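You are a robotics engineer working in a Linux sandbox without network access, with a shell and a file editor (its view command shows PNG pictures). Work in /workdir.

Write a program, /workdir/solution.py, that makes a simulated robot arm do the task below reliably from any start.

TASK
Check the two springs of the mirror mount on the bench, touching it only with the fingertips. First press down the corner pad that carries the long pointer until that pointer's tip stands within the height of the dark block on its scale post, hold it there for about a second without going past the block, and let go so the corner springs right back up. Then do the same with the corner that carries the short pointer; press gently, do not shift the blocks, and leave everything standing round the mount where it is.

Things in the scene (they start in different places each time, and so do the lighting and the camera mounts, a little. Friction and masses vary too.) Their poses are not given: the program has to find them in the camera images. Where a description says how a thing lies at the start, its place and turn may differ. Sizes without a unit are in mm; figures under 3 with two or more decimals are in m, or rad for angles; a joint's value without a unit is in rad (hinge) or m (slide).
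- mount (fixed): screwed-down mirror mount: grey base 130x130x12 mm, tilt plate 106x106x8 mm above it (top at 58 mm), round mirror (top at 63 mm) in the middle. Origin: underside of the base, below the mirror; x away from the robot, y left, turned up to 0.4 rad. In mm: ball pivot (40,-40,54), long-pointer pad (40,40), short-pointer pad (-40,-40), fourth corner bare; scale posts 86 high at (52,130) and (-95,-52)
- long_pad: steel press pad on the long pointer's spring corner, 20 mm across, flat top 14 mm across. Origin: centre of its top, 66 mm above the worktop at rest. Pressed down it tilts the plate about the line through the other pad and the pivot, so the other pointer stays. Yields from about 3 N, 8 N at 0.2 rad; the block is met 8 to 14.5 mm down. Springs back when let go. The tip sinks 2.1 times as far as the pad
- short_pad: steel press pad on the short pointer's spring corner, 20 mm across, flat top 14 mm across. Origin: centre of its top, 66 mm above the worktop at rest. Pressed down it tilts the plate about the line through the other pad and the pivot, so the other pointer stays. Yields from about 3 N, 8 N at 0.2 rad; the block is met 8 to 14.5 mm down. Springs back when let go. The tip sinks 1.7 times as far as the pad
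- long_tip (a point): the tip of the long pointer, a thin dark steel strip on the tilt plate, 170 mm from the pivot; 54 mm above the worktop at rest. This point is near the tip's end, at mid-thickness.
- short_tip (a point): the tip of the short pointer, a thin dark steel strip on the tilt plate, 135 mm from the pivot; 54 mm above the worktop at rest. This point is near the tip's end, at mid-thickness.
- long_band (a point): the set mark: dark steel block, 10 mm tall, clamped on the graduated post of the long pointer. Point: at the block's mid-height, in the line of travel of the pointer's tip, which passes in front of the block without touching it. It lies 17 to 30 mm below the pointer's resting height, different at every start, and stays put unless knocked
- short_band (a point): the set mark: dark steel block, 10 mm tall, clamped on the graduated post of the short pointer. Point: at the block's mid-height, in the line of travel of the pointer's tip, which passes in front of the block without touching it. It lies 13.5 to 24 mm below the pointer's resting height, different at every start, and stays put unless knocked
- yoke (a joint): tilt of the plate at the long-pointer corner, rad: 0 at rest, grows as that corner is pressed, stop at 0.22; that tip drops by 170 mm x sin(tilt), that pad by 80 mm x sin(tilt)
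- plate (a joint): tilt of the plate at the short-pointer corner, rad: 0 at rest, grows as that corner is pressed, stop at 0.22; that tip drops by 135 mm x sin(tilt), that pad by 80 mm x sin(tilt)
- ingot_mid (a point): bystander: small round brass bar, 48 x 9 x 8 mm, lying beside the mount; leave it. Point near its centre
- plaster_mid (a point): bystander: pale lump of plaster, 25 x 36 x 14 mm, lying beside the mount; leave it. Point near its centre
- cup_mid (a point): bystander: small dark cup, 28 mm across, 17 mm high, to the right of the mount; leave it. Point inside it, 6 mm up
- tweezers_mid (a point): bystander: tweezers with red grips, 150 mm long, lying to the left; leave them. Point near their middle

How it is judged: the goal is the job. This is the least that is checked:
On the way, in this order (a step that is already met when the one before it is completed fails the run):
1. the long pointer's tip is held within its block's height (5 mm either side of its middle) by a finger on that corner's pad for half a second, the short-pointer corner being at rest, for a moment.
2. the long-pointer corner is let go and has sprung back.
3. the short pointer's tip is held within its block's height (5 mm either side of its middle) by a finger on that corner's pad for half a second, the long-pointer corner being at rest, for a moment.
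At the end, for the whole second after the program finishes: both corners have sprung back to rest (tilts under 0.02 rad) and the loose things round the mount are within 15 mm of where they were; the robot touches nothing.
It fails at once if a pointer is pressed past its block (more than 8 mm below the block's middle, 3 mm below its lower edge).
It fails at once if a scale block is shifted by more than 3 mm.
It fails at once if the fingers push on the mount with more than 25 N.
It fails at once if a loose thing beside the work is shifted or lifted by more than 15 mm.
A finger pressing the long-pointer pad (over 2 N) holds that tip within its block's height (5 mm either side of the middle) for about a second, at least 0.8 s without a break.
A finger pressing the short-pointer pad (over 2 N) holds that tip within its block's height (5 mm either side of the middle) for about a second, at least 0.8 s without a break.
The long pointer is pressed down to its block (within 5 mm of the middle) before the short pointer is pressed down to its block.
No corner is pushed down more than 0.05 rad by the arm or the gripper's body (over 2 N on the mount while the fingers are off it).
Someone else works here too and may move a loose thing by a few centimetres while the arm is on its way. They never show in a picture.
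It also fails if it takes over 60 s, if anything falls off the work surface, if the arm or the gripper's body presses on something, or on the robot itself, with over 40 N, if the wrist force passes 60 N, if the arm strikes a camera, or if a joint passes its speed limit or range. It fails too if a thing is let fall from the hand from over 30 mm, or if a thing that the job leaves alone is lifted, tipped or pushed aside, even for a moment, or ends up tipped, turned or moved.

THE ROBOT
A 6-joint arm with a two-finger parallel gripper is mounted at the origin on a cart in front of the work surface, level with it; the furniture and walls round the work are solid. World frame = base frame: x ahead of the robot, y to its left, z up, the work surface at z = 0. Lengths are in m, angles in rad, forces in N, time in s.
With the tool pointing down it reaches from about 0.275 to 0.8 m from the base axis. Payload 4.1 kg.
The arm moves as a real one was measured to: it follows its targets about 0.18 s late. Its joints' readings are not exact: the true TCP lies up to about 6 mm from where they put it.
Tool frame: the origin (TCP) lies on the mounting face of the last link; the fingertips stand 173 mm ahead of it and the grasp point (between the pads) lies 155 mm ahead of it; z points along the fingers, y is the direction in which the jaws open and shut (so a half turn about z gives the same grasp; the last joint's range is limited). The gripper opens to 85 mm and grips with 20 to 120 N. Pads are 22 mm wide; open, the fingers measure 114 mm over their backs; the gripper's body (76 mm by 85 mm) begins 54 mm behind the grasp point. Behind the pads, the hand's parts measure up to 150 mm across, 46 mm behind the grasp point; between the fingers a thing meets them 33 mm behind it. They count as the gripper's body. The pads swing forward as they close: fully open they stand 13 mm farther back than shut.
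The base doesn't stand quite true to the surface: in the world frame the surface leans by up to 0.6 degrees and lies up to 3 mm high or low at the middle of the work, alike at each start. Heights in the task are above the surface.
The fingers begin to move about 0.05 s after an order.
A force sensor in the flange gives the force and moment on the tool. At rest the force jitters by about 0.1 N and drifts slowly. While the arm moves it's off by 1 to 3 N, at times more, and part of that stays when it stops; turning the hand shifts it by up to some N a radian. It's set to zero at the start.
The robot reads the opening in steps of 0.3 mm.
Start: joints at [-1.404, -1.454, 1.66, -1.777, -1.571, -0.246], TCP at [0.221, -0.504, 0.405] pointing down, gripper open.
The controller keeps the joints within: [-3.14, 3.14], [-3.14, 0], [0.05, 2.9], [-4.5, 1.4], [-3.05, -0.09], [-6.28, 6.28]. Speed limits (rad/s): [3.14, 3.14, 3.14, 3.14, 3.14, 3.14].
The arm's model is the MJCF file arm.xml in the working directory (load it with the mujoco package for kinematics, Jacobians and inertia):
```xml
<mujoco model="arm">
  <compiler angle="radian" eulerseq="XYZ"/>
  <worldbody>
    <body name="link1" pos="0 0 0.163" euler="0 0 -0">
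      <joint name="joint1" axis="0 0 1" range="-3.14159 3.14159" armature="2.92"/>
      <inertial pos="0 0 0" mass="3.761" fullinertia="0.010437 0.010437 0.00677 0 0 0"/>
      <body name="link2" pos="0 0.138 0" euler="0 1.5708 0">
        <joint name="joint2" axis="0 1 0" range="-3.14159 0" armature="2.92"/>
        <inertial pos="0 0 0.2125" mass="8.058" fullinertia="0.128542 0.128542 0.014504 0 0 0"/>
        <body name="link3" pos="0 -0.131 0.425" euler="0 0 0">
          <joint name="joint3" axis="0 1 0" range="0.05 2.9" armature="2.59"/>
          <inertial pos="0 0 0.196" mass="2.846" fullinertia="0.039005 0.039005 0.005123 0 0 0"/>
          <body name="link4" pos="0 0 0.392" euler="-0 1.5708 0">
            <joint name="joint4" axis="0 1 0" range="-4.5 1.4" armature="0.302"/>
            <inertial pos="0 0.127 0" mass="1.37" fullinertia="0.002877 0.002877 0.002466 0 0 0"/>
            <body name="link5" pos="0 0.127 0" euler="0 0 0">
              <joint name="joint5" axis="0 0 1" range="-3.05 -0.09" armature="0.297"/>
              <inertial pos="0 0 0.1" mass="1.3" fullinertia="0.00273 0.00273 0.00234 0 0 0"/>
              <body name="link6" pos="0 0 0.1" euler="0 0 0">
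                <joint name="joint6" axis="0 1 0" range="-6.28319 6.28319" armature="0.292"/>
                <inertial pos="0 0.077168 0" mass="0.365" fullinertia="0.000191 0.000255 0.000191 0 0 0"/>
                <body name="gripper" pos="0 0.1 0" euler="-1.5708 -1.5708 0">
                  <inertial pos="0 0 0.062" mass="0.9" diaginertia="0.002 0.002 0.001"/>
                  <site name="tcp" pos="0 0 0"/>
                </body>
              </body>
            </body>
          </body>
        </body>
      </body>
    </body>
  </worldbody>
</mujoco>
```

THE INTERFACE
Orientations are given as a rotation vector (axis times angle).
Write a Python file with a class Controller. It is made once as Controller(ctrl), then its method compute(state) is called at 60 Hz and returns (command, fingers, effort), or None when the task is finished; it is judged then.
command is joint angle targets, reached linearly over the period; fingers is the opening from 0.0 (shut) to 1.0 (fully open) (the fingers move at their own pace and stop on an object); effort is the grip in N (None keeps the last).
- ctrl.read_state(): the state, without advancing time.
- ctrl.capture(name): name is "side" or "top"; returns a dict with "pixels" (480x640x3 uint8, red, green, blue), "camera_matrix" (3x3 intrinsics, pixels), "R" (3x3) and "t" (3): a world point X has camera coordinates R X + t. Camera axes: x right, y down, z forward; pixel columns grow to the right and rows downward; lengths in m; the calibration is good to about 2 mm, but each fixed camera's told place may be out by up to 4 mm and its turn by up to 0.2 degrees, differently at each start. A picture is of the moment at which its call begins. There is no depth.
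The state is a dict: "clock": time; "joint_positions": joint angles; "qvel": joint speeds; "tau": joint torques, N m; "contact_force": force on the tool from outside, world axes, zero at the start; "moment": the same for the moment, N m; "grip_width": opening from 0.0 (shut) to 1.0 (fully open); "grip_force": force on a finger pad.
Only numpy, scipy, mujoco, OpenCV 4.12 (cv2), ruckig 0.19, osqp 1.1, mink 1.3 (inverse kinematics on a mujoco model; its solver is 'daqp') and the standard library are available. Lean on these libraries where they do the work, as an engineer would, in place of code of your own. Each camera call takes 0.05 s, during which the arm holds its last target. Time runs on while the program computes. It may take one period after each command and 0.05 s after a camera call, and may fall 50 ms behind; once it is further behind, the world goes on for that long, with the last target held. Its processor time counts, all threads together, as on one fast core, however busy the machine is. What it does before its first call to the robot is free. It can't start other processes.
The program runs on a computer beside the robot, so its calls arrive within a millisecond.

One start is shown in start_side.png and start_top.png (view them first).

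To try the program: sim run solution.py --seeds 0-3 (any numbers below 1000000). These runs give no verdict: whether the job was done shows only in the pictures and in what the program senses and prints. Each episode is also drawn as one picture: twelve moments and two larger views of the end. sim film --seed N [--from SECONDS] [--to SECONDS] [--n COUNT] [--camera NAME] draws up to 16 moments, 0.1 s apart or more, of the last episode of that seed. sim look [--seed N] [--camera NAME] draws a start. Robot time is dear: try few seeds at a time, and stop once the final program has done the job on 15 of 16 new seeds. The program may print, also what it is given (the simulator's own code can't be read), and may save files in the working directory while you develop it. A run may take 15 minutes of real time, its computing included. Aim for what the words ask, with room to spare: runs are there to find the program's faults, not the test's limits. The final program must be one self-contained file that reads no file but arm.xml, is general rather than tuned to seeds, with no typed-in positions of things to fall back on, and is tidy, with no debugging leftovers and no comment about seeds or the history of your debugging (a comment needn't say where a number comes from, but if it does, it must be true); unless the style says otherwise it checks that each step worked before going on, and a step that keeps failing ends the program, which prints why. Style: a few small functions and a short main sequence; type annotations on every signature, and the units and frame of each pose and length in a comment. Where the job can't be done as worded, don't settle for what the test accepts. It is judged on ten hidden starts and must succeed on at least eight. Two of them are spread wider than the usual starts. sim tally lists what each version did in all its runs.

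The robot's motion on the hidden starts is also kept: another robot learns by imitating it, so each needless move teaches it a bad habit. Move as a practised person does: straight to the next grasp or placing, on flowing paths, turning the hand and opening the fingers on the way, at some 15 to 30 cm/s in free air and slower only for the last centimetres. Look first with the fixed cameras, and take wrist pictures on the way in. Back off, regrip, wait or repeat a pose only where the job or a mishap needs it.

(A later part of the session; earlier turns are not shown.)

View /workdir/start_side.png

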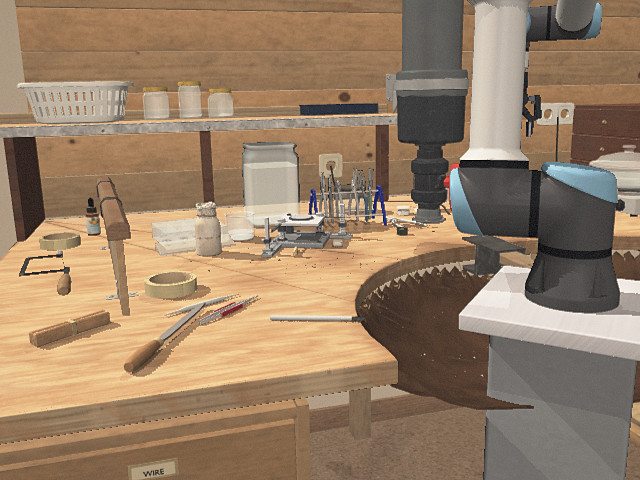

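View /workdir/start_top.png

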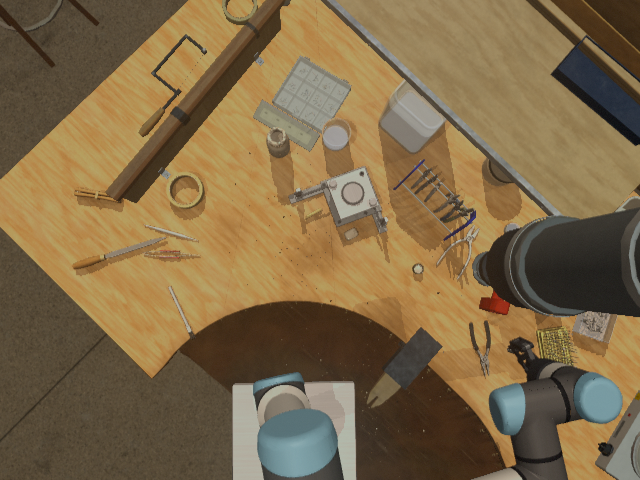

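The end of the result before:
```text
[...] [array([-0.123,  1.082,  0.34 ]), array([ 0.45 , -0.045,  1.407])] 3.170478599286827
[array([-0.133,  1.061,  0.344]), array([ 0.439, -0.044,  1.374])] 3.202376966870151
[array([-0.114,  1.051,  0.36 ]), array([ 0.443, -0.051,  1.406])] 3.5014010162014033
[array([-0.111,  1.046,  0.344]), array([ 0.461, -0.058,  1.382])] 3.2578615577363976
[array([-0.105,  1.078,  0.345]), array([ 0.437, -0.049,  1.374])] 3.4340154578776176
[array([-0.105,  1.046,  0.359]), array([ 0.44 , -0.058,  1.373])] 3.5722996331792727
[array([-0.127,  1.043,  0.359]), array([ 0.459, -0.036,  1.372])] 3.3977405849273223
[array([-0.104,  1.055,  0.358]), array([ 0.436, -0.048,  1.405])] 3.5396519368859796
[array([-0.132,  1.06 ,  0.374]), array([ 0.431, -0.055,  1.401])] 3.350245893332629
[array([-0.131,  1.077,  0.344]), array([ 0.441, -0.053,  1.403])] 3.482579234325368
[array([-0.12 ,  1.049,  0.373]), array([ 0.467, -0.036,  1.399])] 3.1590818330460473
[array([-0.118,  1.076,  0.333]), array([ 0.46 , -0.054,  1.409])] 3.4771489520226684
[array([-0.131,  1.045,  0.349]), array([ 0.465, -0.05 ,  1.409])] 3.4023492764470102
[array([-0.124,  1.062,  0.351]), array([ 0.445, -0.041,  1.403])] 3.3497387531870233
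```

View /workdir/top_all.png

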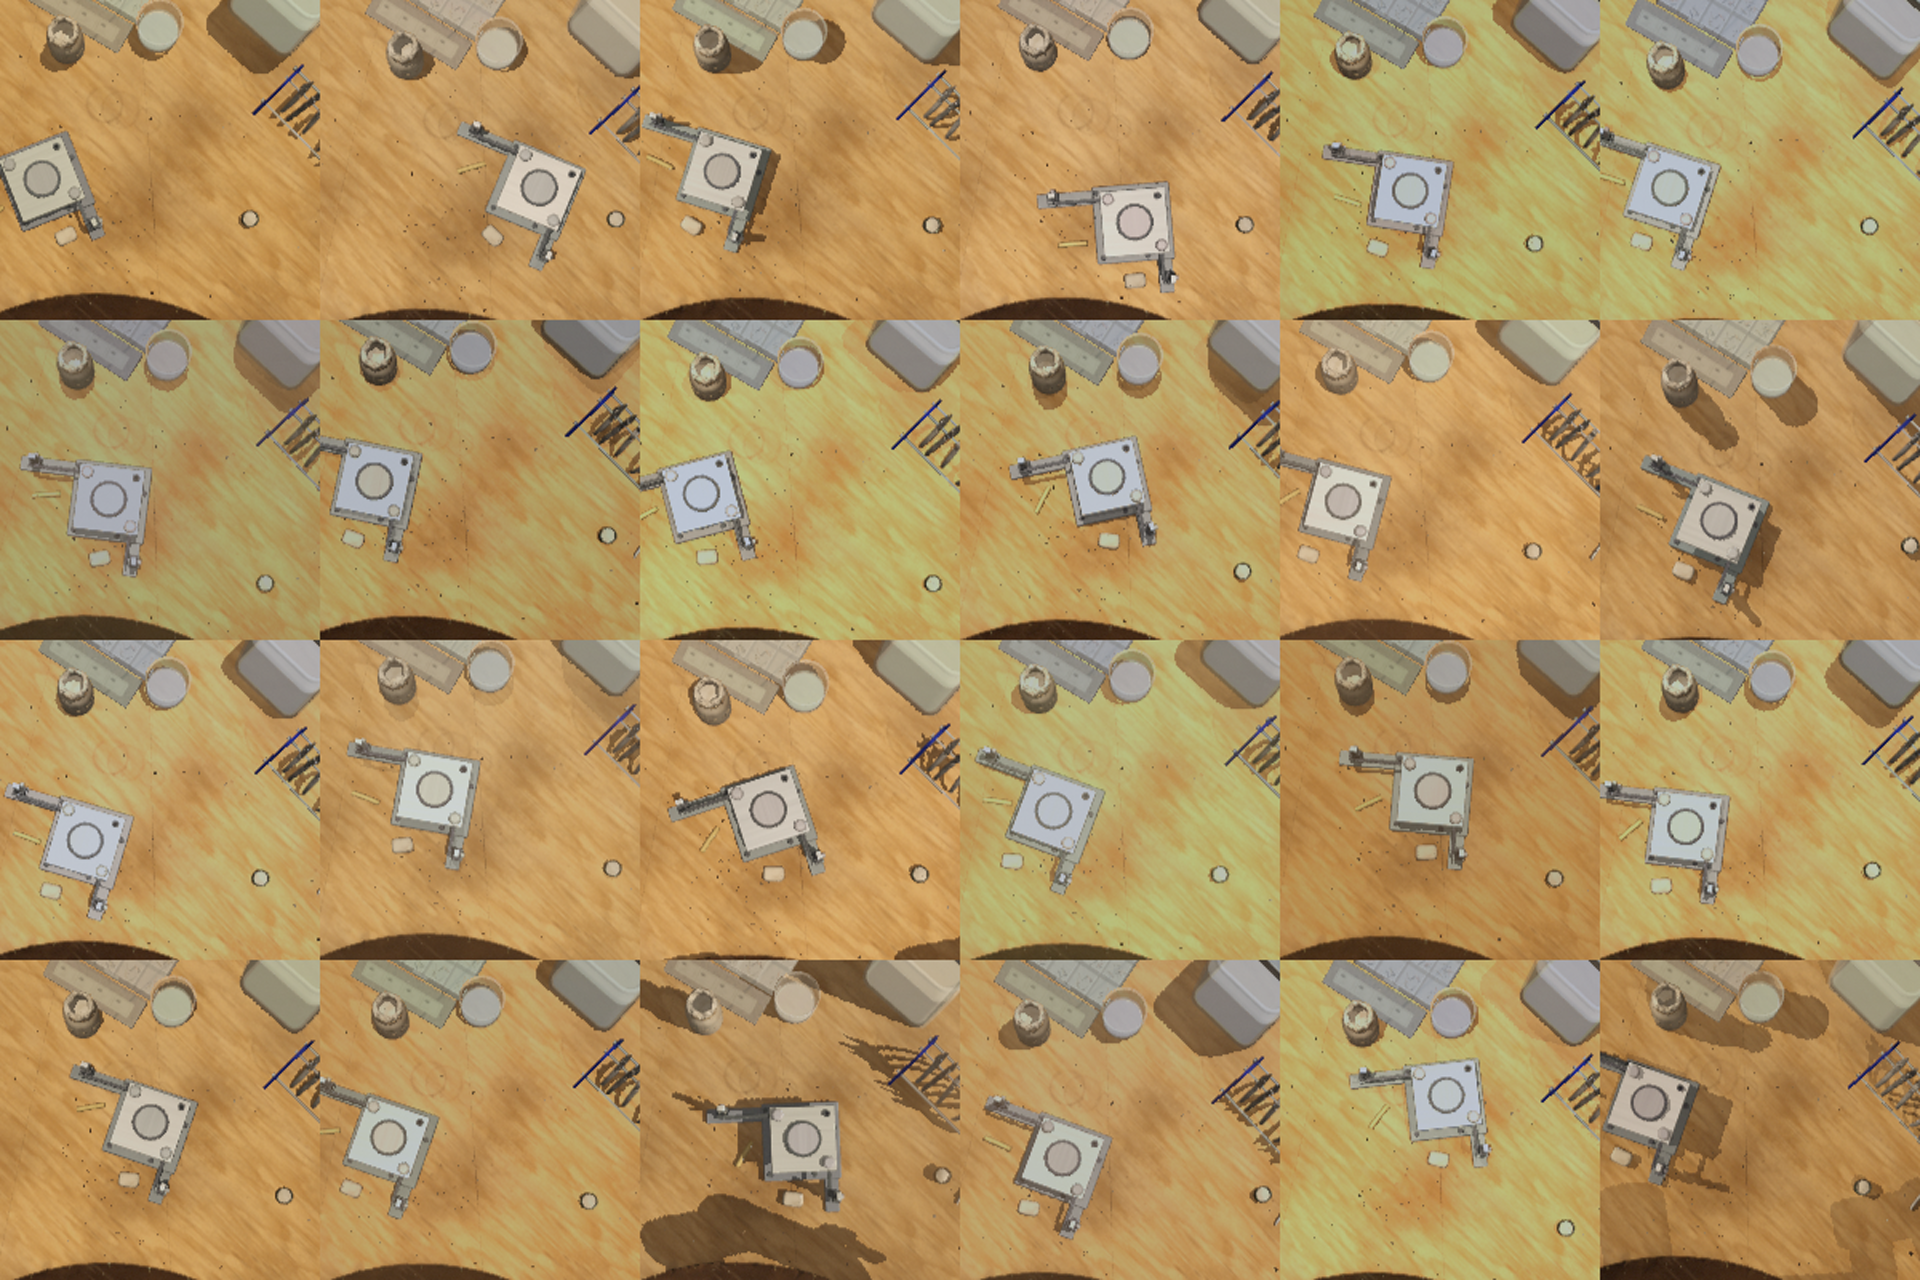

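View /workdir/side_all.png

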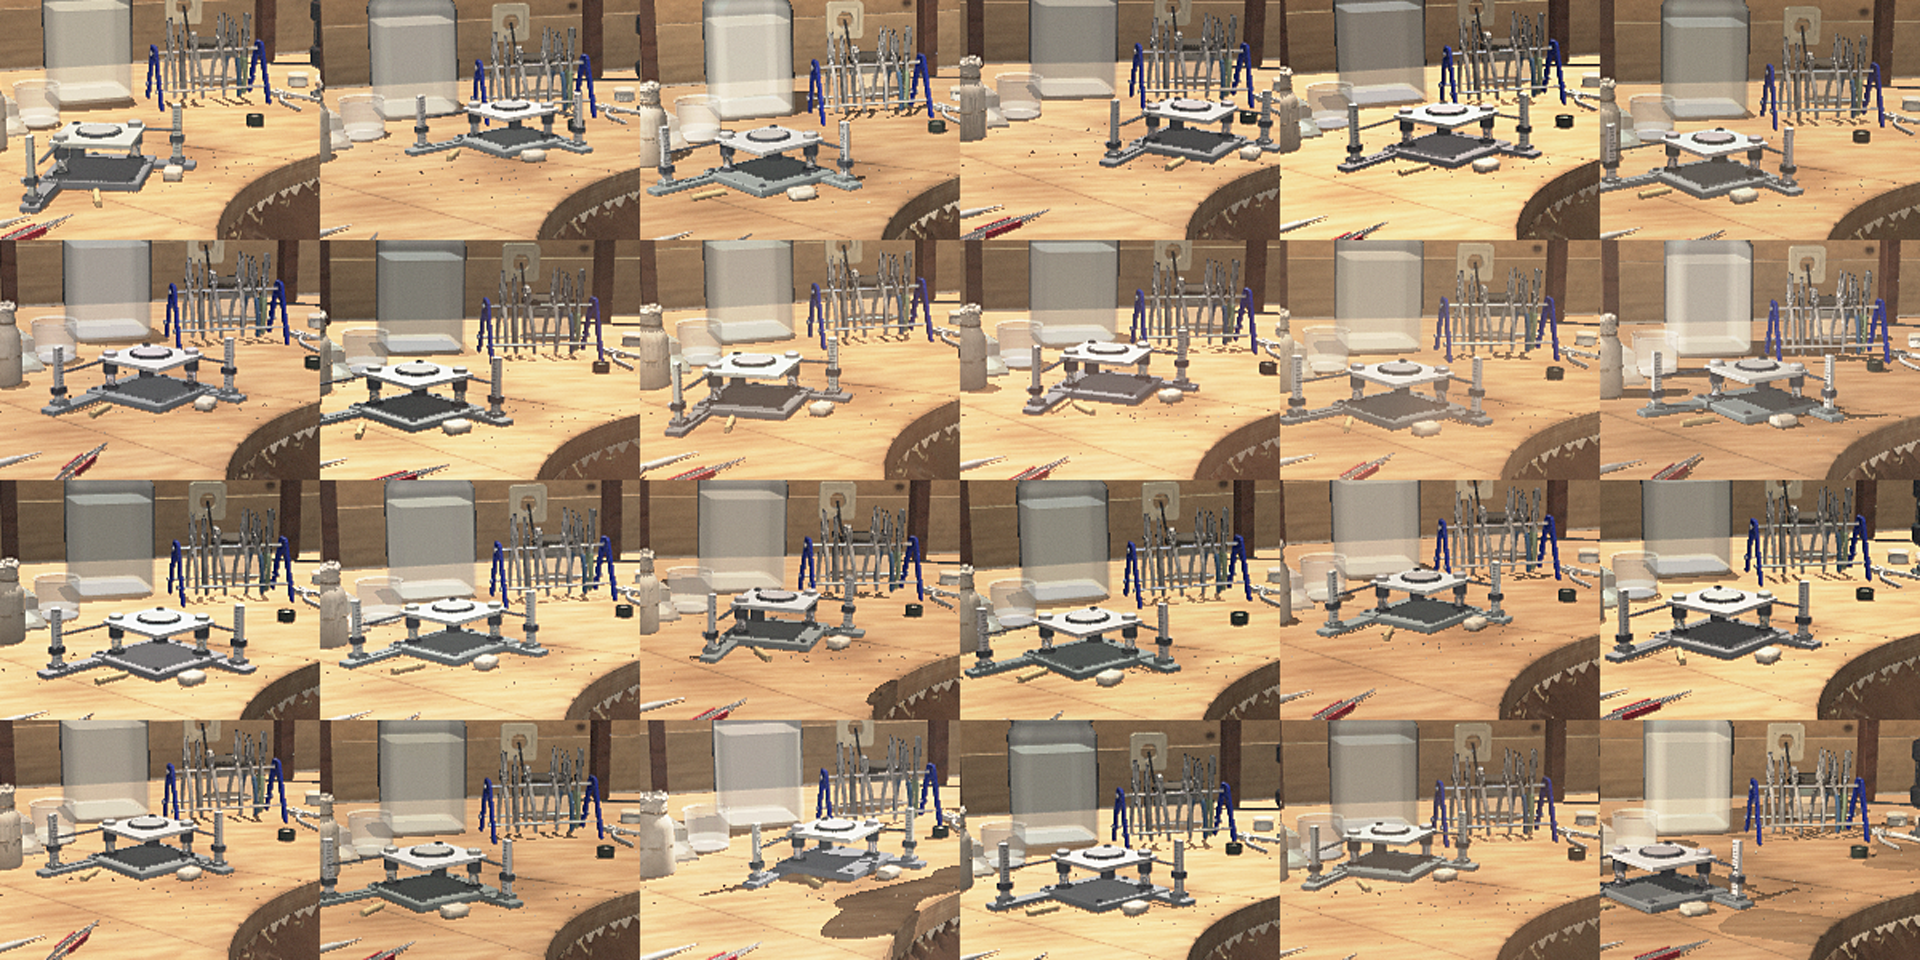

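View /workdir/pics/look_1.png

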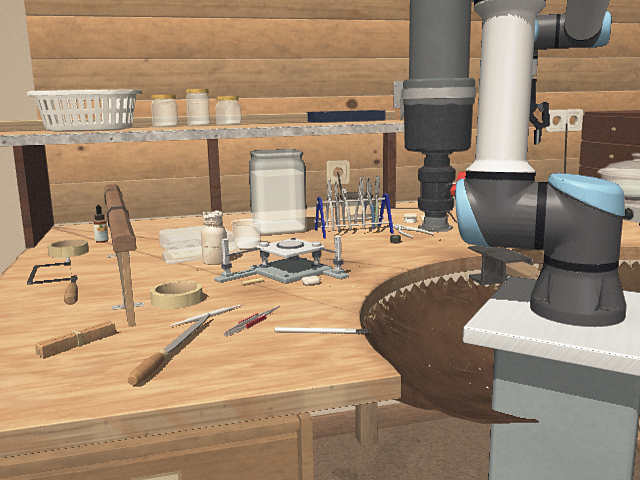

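```bash
cd /workdir; cat > dev.py <<'E'
import cv2,pickle,glob,numpy as np,time
from scipy.optimize import minimize
np.set_printoptions(precision=4,suppress=True,linewidth=150)
D=[pickle.load(open(f,'rb')) for f in sorted(glob.glob('data/g_*'))]
def proj(c,X):
    p=(X@c['R'].T+c['t'])@c['camera_matrix'].T
    return p[...,:2]/p[...,2:]
def samp(img,uv,i=cv2.INTER_LINEAR):
    uv=uv.astype(np.float32); return cv2.remap(img,uv[...,0],uv[...,1],i)
def W(p,X):
    c,s=np.cos(p[2]),np.sin(p[2]); return X@np.array([[c,s,0],[-s,c,0],[0,0,1]])+[p[0],p[1],0]
def grid(xs,ys,z):
    x,y=np.meshgrid(xs,ys,indexing='ij');return np.stack([x,y,np.full_like(x,z)],-1)
def look(x,y):
    soft=lambda d:np.clip(.5+d/.004,0,1)
    plate=soft(.053-np.maximum(abs(x),abs(y)))
    ring=soft(.002-abs(np.hypot(x,y)-.0275)); dot=soft(.005-np.hypot(x-.04,y+.04))
    return (.35+.65*plate-.7*ring-.8*dot).astype(np.float32)
def top(c):
    b=c['pixels'][...,2].astype(np.float32)
    G=grid(np.arange(.3,.85,.003),np.arange(-.35,.35,.003),.06); im=samp(b,proj(c,G))
    a=np.arange(-20,21)*.003;g=grid(a,a,0);best=[]
    for yaw in np.arange(-.7,.71,.1):
        l=W([0,0,-yaw],g);r=cv2.matchTemplate(im,look(l[...,0],l[...,1]),cv2.TM_CCOEFF_NORMED)
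        _,m,_,(j,i)=cv2.minMaxLoc(r);best.append((m,*G[i+20,j+20,:2],yaw))
    p=np.array(max(best)[1:])
    a=np.arange(-38,39)*.0015;g=grid(a,a,.058);g[np.hypot(g[...,0],g[...,1])<.035,2]=.063;T=look(g[...,0],g[...,1]).ravel()
    f=lambda p:-np.corrcoef(samp(b,proj(c,W(p,g))).ravel(),T)[0,1]
    r=minimize(f,p,method='Nelder-Mead',options=dict(initial_simplex=p+np.vstack([np.zeros(3),np.diag([.002,.002,.04])]),xatol=2e-4,fatol=1e-4))
    return r.x,-r.fun
if __name__=='__main__':
    P=[];A=0;B=0
    for d in D:
        t=time.time();p,s=top(d['top']);P.append(p);print(p,s,time.time()-t)
        xs=np.arange(.08,-.13,-.00025);ys=np.arange(.17,-.08,-.00025)
        A=A+samp(d['top']['pixels'].astype(np.float32),proj(d['top'],W(p,grid(xs,ys,.06))),cv2.INTER_CUBIC)/len(D)
    np.save('P.npy',P);cv2.imwrite('z.png',A[...,::-1]*1.2)
    T=[]
    for k in [0,1,3,9,14,20,22,23]:
        c=D[k]['side'];u,v=proj(c,W(P[k],np.array([0,.02,.045]))).astype(int)
        T.append(cv2.resize(c['pixels'][v-30:v+32,u-72:u+72,::-1],None,fx=7,fy=7,interpolation=cv2.INTER_NEAREST))
    cv2.imwrite('z2.png',np.vstack([np.hstack(T[i:i+2]) for i in range(0,8,2)]))
    d=dict(side=None)
E
python dev.py; ls pics/*; sim look --seed 2 --camera foo
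```

View /workdir/z.png

View /workdir/z2.png

```text
[0.5505 0.077  0.3598] 0.8866168150701473 0.1736435890197754
[ 0.5653 -0.1837 -0.3926] 0.8566037189710868 0.12123703956604004
[ 0.5771  0.0221 -0.3379] 0.8151307297108825 0.11240839958190918
[ 0.4887 -0.1255  0.071 ] 0.8222957216051008 0.09921479225158691
[ 0.5495 -0.0586 -0.171 ] 0.8903994083785042 0.14308643341064453
[ 0.5735  0.0307 -0.3478] 0.8653659122077312 0.09349608421325684
[ 0.5582 -0.0289 -0.0999] 0.8747236106978049 0.08059287071228027
[ 0.585   0.0414 -0.2233] 0.8209289317363674 0.1287839412689209
[0.5834 0.0457 0.2286] 0.9335869772472484 0.11609387397766113
[ 0.6053 -0.0668  0.2229] 0.8619973739063111 0.07221269607543945
[ 0.5605  0.0316 -0.2812] 0.8692715718698185 0.14187383651733398
[ 0.5479 -0.0348 -0.3803] 0.864343172387432 0.10652637481689453
[ 0.5312  0.0108 -0.2633] 0.8552592727334342 0.14442849159240723
[ 0.6008 -0.026  -0.1933] 0.8643172031094217 0.08755040168762207
[ 0.5945 -0.0506  0.294 ] 0.8730947952611964 0.12274003028869629
[ 0.577   0.0094 -0.3618] 0.9100659228217836 0.11748576164245605
[ 0.5945 -0.0891 -0.1083] 0.843514769822837 0.13790106773376465
[ 0.5462  0.0192 -0.1285] 0.8598287758672978 0.14452075958251953
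[ 0.5959 -0.0759 -0.3351] 0.8521326791670948 0.1544046401977539
[ 0.5746  0.0425 -0.3509] 0.8764100465988309 0.13607525825500488
[ 0.5635 -0.1294  0.0295] 0.8080209075206742 0.13424229621887207
[ 0.5574 -0.0208 -0.3306] 0.8377087040156339 0.1187744140625
[ 0.6581 -0.1118  0.1215] 0.8940920684729451 0.11213898658752441
[ 0.6168  0.057  -0.3124] 0.8838370750240107 0.1414928436279297
pics/look_1.png
[ WARN:0@8.632] global loadsave.cpp:1063 imwrite_ Unsupported depth image for selected encoder is fallbacked to CV_8U.
refused: cameras: side, top
```

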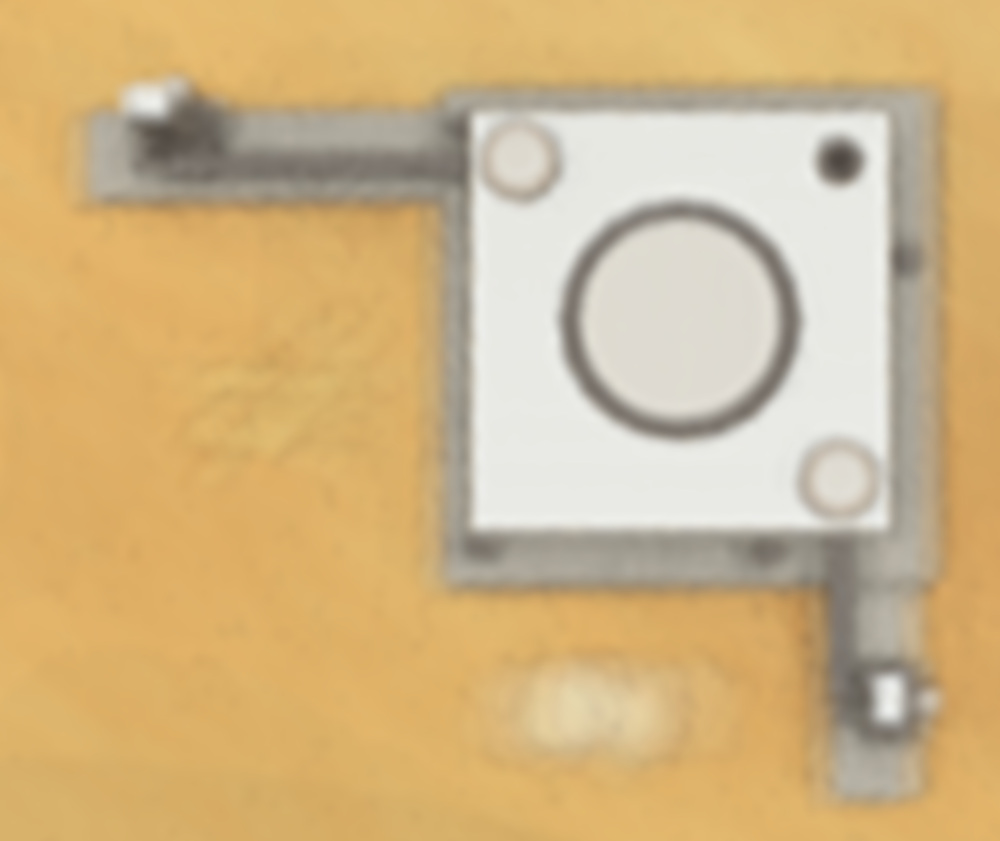

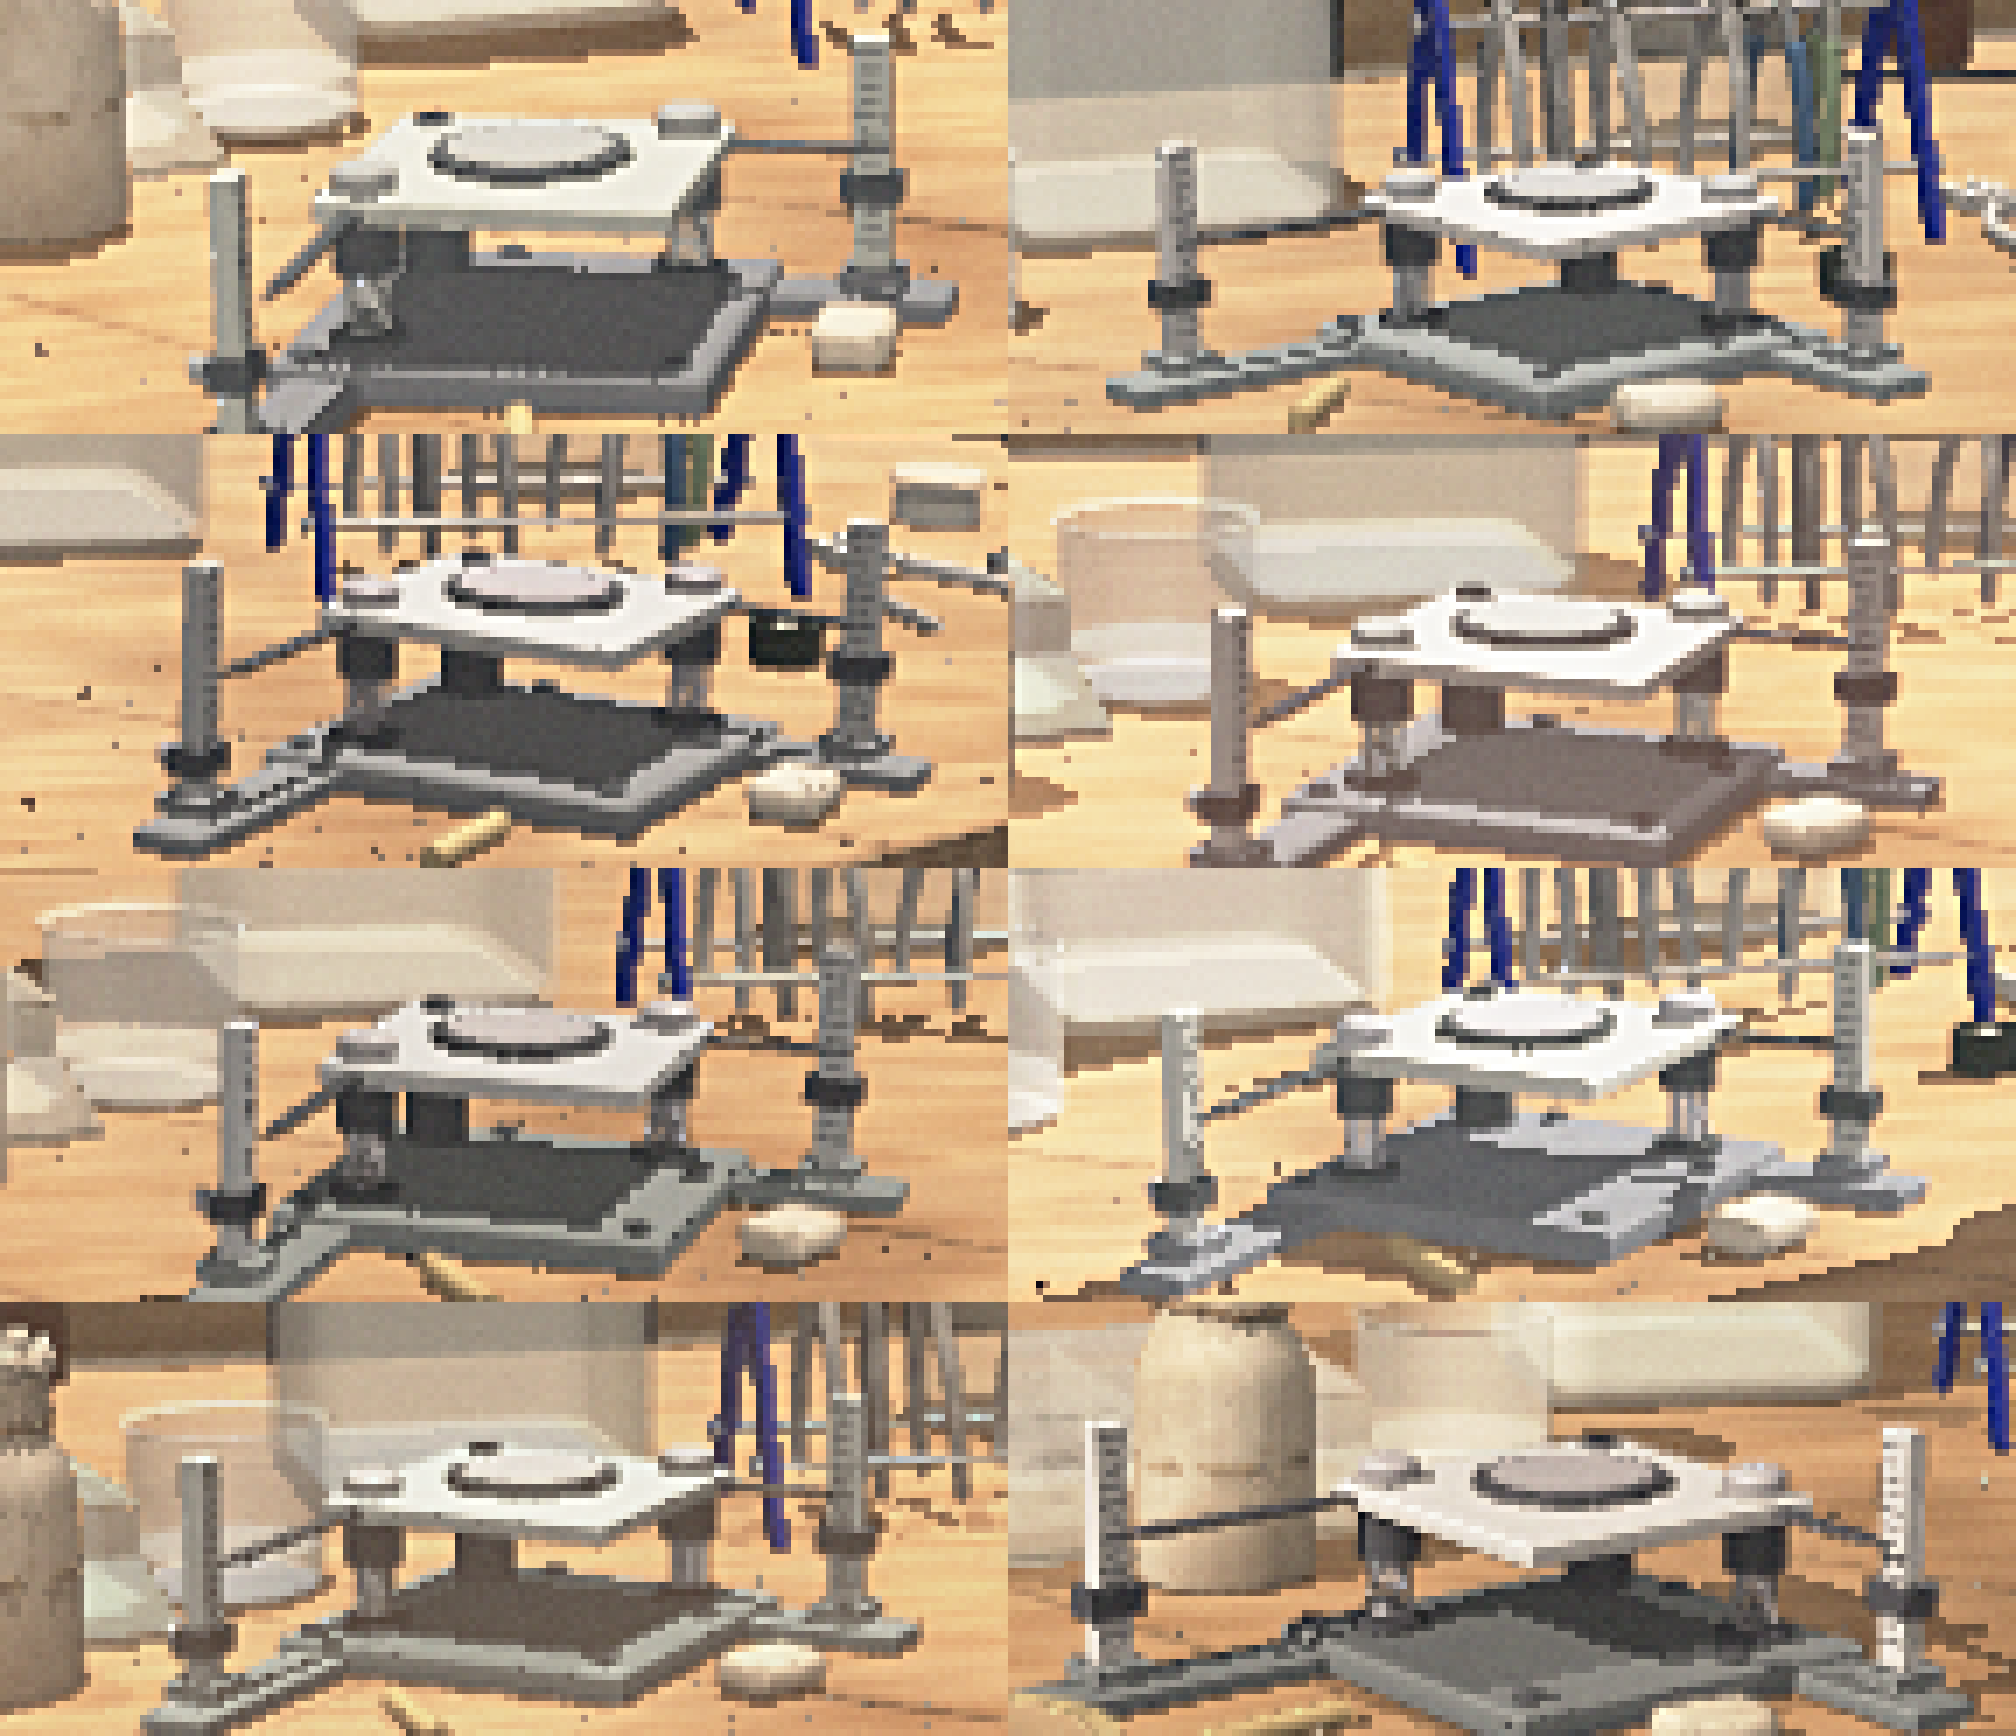

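```bash
cd /workdir; cat > dev2.py <<'E'
from dev import *
P=np.load('P.npy')
def line(a,b,n): return np.linspace(a,b,n)*1e-3
def S(img,uv): 
    return samp(img,uv.reshape(-1,1,2),cv2.INTER_CUBIC).reshape(uv.shape[:-1])
T=[]
for k,(d,p) in enumerate(zip(D,P)):
    c=d['side'];rgb=c['pixels'].astype(np.float32);g=cv2.GaussianBlur(rgb.mean(2),(0,0),.6)
    eye=-c['R'].T@c['t'];az=np.arctan2(eye[1]-p[1],eye[0]-p[0])-p[2]
    a=az+np.linspace(-1.5,1.5,40);ring=np.c_[.03*np.cos(a),.03*np.sin(a),np.full(40,.0605)]
    lp=line([40,65,54],[40,115,54],20);sp=line([-60,-40,54],[-82,-40,54],12)
    pr=lambda X:proj(c,W(p,X))
    def ridge(X,sh,w=2):
        uv=pr(X)+sh[...,None,:];e=np.array([0,w]);return (np.minimum(S(g,uv+e),S(g,uv-e))-S(g,uv)).mean(-1)
    def edge(X,sh):
        uv=pr(X)+sh[...,None,:];e=np.array([0,.7]);return (S(g,uv-e)-S(g,uv+e)).mean(-1)
    r=np.arange(-7,7,.25);sh=grid(r,r,0)[...,:2]
    f=lambda sh:ridge(ring,sh)
    sc=np.array([f(s) for s in sh]);i,j=np.unravel_index(sc.argmax(),sc.shape);s0=sh[i,j]
    dv=np.arange(-2,2,.05);s1=s0+np.c_[0*dv,dv]
    ch=cv2.GaussianBlur((rgb[...,0]-rgb[...,2])/rgb.sum(2),(0,0),.6)
    du=np.arange(-3,3,.05);o=[]
    for xy in ([52,130],[-95,-52]):
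        uv=pr(line([*xy,20],[*xy,80],30))+(s0+np.c_[du,0*du])[:,None];e=np.array([1,0])
        o.append(du[(S(ch,uv+4*e)+S(ch,uv-4*e)-S(ch,uv+1.5*e)-S(ch,uv-1.5*e)).mean(-1).argmax()])
    e1=line([25,53,50],[-50,53,50],30);e2=line([-53,50,50],[-53,-25,50],30)
    print(k,s0,round(sc.max()),np.array([dv[ridge(X,s1).argmax()] for X in(ring,lp,sp)]+[dv[edge(X,s1).argmax()] for X in(e1,e2)]),np.array(o))
    for xy in ([52,130],[-95,-52]):
        u,v=pr(np.array([*xy,50])*1e-3)+s0
        T.append(samp(c['pixels'][...,::-1].copy(),np.stack(np.meshgrid(u+np.arange(-10,10,1/8),v+np.arange(-24,28,1/8)),-1),cv2.INTER_CUBIC))
cv2.imwrite('z.png',np.vstack([np.hstack(T[i:i+12]) for i in range(0,48,12)]))
E
python dev2.py; python - <<'E'
import sys;sys.path.insert(0,'/workdir')
from dev import *
d=D[2];T=[]
for n in('side','top'):
    im=cv2.resize(d[n]['pixels'][...,::-1],None,fx=1.5,fy=1.5)
    for z in np.arange(0,.8,.1):
        a=np.linspace(0,6.3,40);uv=proj(d[n],np.c_[.46+.07*np.cos(a),-.47+.07*np.sin(a),z+0*a])*1.5
        cv2.polylines(im,[uv.astype(np.int32)],True,(0,255,0))
    T.append(im)
cv2.imwrite('/workdir/z2.png',np.hstack(T))
import mujoco
m=mujoco.MjModel.from_xml_path('arm.xml');x=mujoco.MjData(m);x.qpos[:]=d['state']['joint_positions'];mujoco.mj_forward(m,x);print(x.site_xmat.reshape(3,3),x.xpos)
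E
```

View /workdir/z.png

View /workdir/z2.png

```text
0 [ 1.   -0.25] 81 [-0.05  0.9   0.3  -2.   -2.  ] [ 0.05 -0.2 ]
1 [1.   3.25] 103 [ 0.   0.9  0.1 -2.  -2. ] [-0.2   0.25]
2 [-0.5   2.25] 75 [ 0.1   0.3   0.6  -0.35 -2.  ] [-0.15 -0.05]
3 [-0.75 -1.5 ] 100 [-0.05  0.8   0.35 -2.   -2.  ] [-0.2   0.45]
4 [0. 0.] 112 [ 0.1   0.7   0.55 -2.   -2.  ] [-0.1 -0.4]
5 [-1.75  2.  ] 81 [-0.05  0.85  0.2  -2.   -2.  ] [0.4 0.1]
6 [0.25 0.  ] 101 [-0.05  0.45  0.35 -2.   -2.  ] [-0.05  0.15]
7 [-0.25  0.25] 105 [ 0.05  1.05  0.3  -2.   -2.  ] [ 0.05 -0.15]
8 [ 1.   -1.75] 90 [ 0.1   0.95  0.55 -2.   -2.  ] [-0.05 -0.1 ]
9 [0.   4.25] 98 [-0.1   0.6   0.15 -2.   -2.  ] [-0.05 -0.05]
10 [-1.    1.75] 70 [ 0.1   0.95  0.55 -2.   -2.  ] [-0.15 -0.  ]
11 [-4.75 -1.  ] 69 [-0.05  0.9   0.3  -0.25 -0.45] [-0.85 -0.85]
12 [-1.25  0.25] 109 [ 0.05  1.    0.15 -2.   -2.  ] [0.75 0.7 ]
13 [1.5  0.75] 106 [-0.1   0.7   0.15 -2.   -2.  ] [-0.15 -0.  ]
14 [-1.5  0.5] 91 [ 0.05  0.65  0.25 -2.   -2.  ] [0.1  0.05]
15 [1.  1.5] 106 [-0.05  0.5   0.35 -2.   -2.  ] [-0.25 -0.35]
16 [ 0.25 -1.75] 88 [ 0.1  0.9  0.3 -2.  -2. ] [ 0.4 -0.1]
17 [-1.25 -0.5 ] 104 [ 0.05  0.7   0.55 -2.   -2.  ] [0.2  0.05]
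18 [0.75 0.75] 98 [ 0.    0.65  0.35 -2.   -2.  ] [-0.35 -0.35]
19 [-0.75  0.25] 88 [-0.05  0.65  0.4  -2.   -2.  ] [0.75 0.15]
20 [-3.5 -1. ] 99 [ 0.05  0.3   0.55 -2.   -0.35] [-0.    0.75]
21 [3.25 2.25] 100 [-0.15  0.65  0.   -2.   -2.  ] [0.7 0.5]
22 [-0.5  1. ] 94 [ 0.05  0.7   0.55 -2.   -2.  ] [0.75 0.05]
23 [-0.25  1.75] 76 [ 0.    0.75  0.05 -0.15 -2.  ] [-0.2  -0.15]
[[ 0.4012 -0.916  -0.    ]
 [-0.916  -0.4012  0.    ]
 [-0.      0.     -1.    ]] [[ 0.      0.      0.    ]
 [ 0.      0.      0.163 ]
 [ 0.1361  0.0229  0.163 ]
 [ 0.0152 -0.0479  0.5851]
 [ 0.0788 -0.4262  0.5047]
 [ 0.2041 -0.4052  0.5047]
 [ 0.2207 -0.5038  0.5047]
 [ 0.2207 -0.5038  0.4047]]
/workdir/dev2.py:21: RuntimeWarning: invalid value encountered in divide
  ch=cv2.GaussianBlur((rgb[...,0]-rgb[...,2])/rgb.sum(2),(0,0),.6)
```

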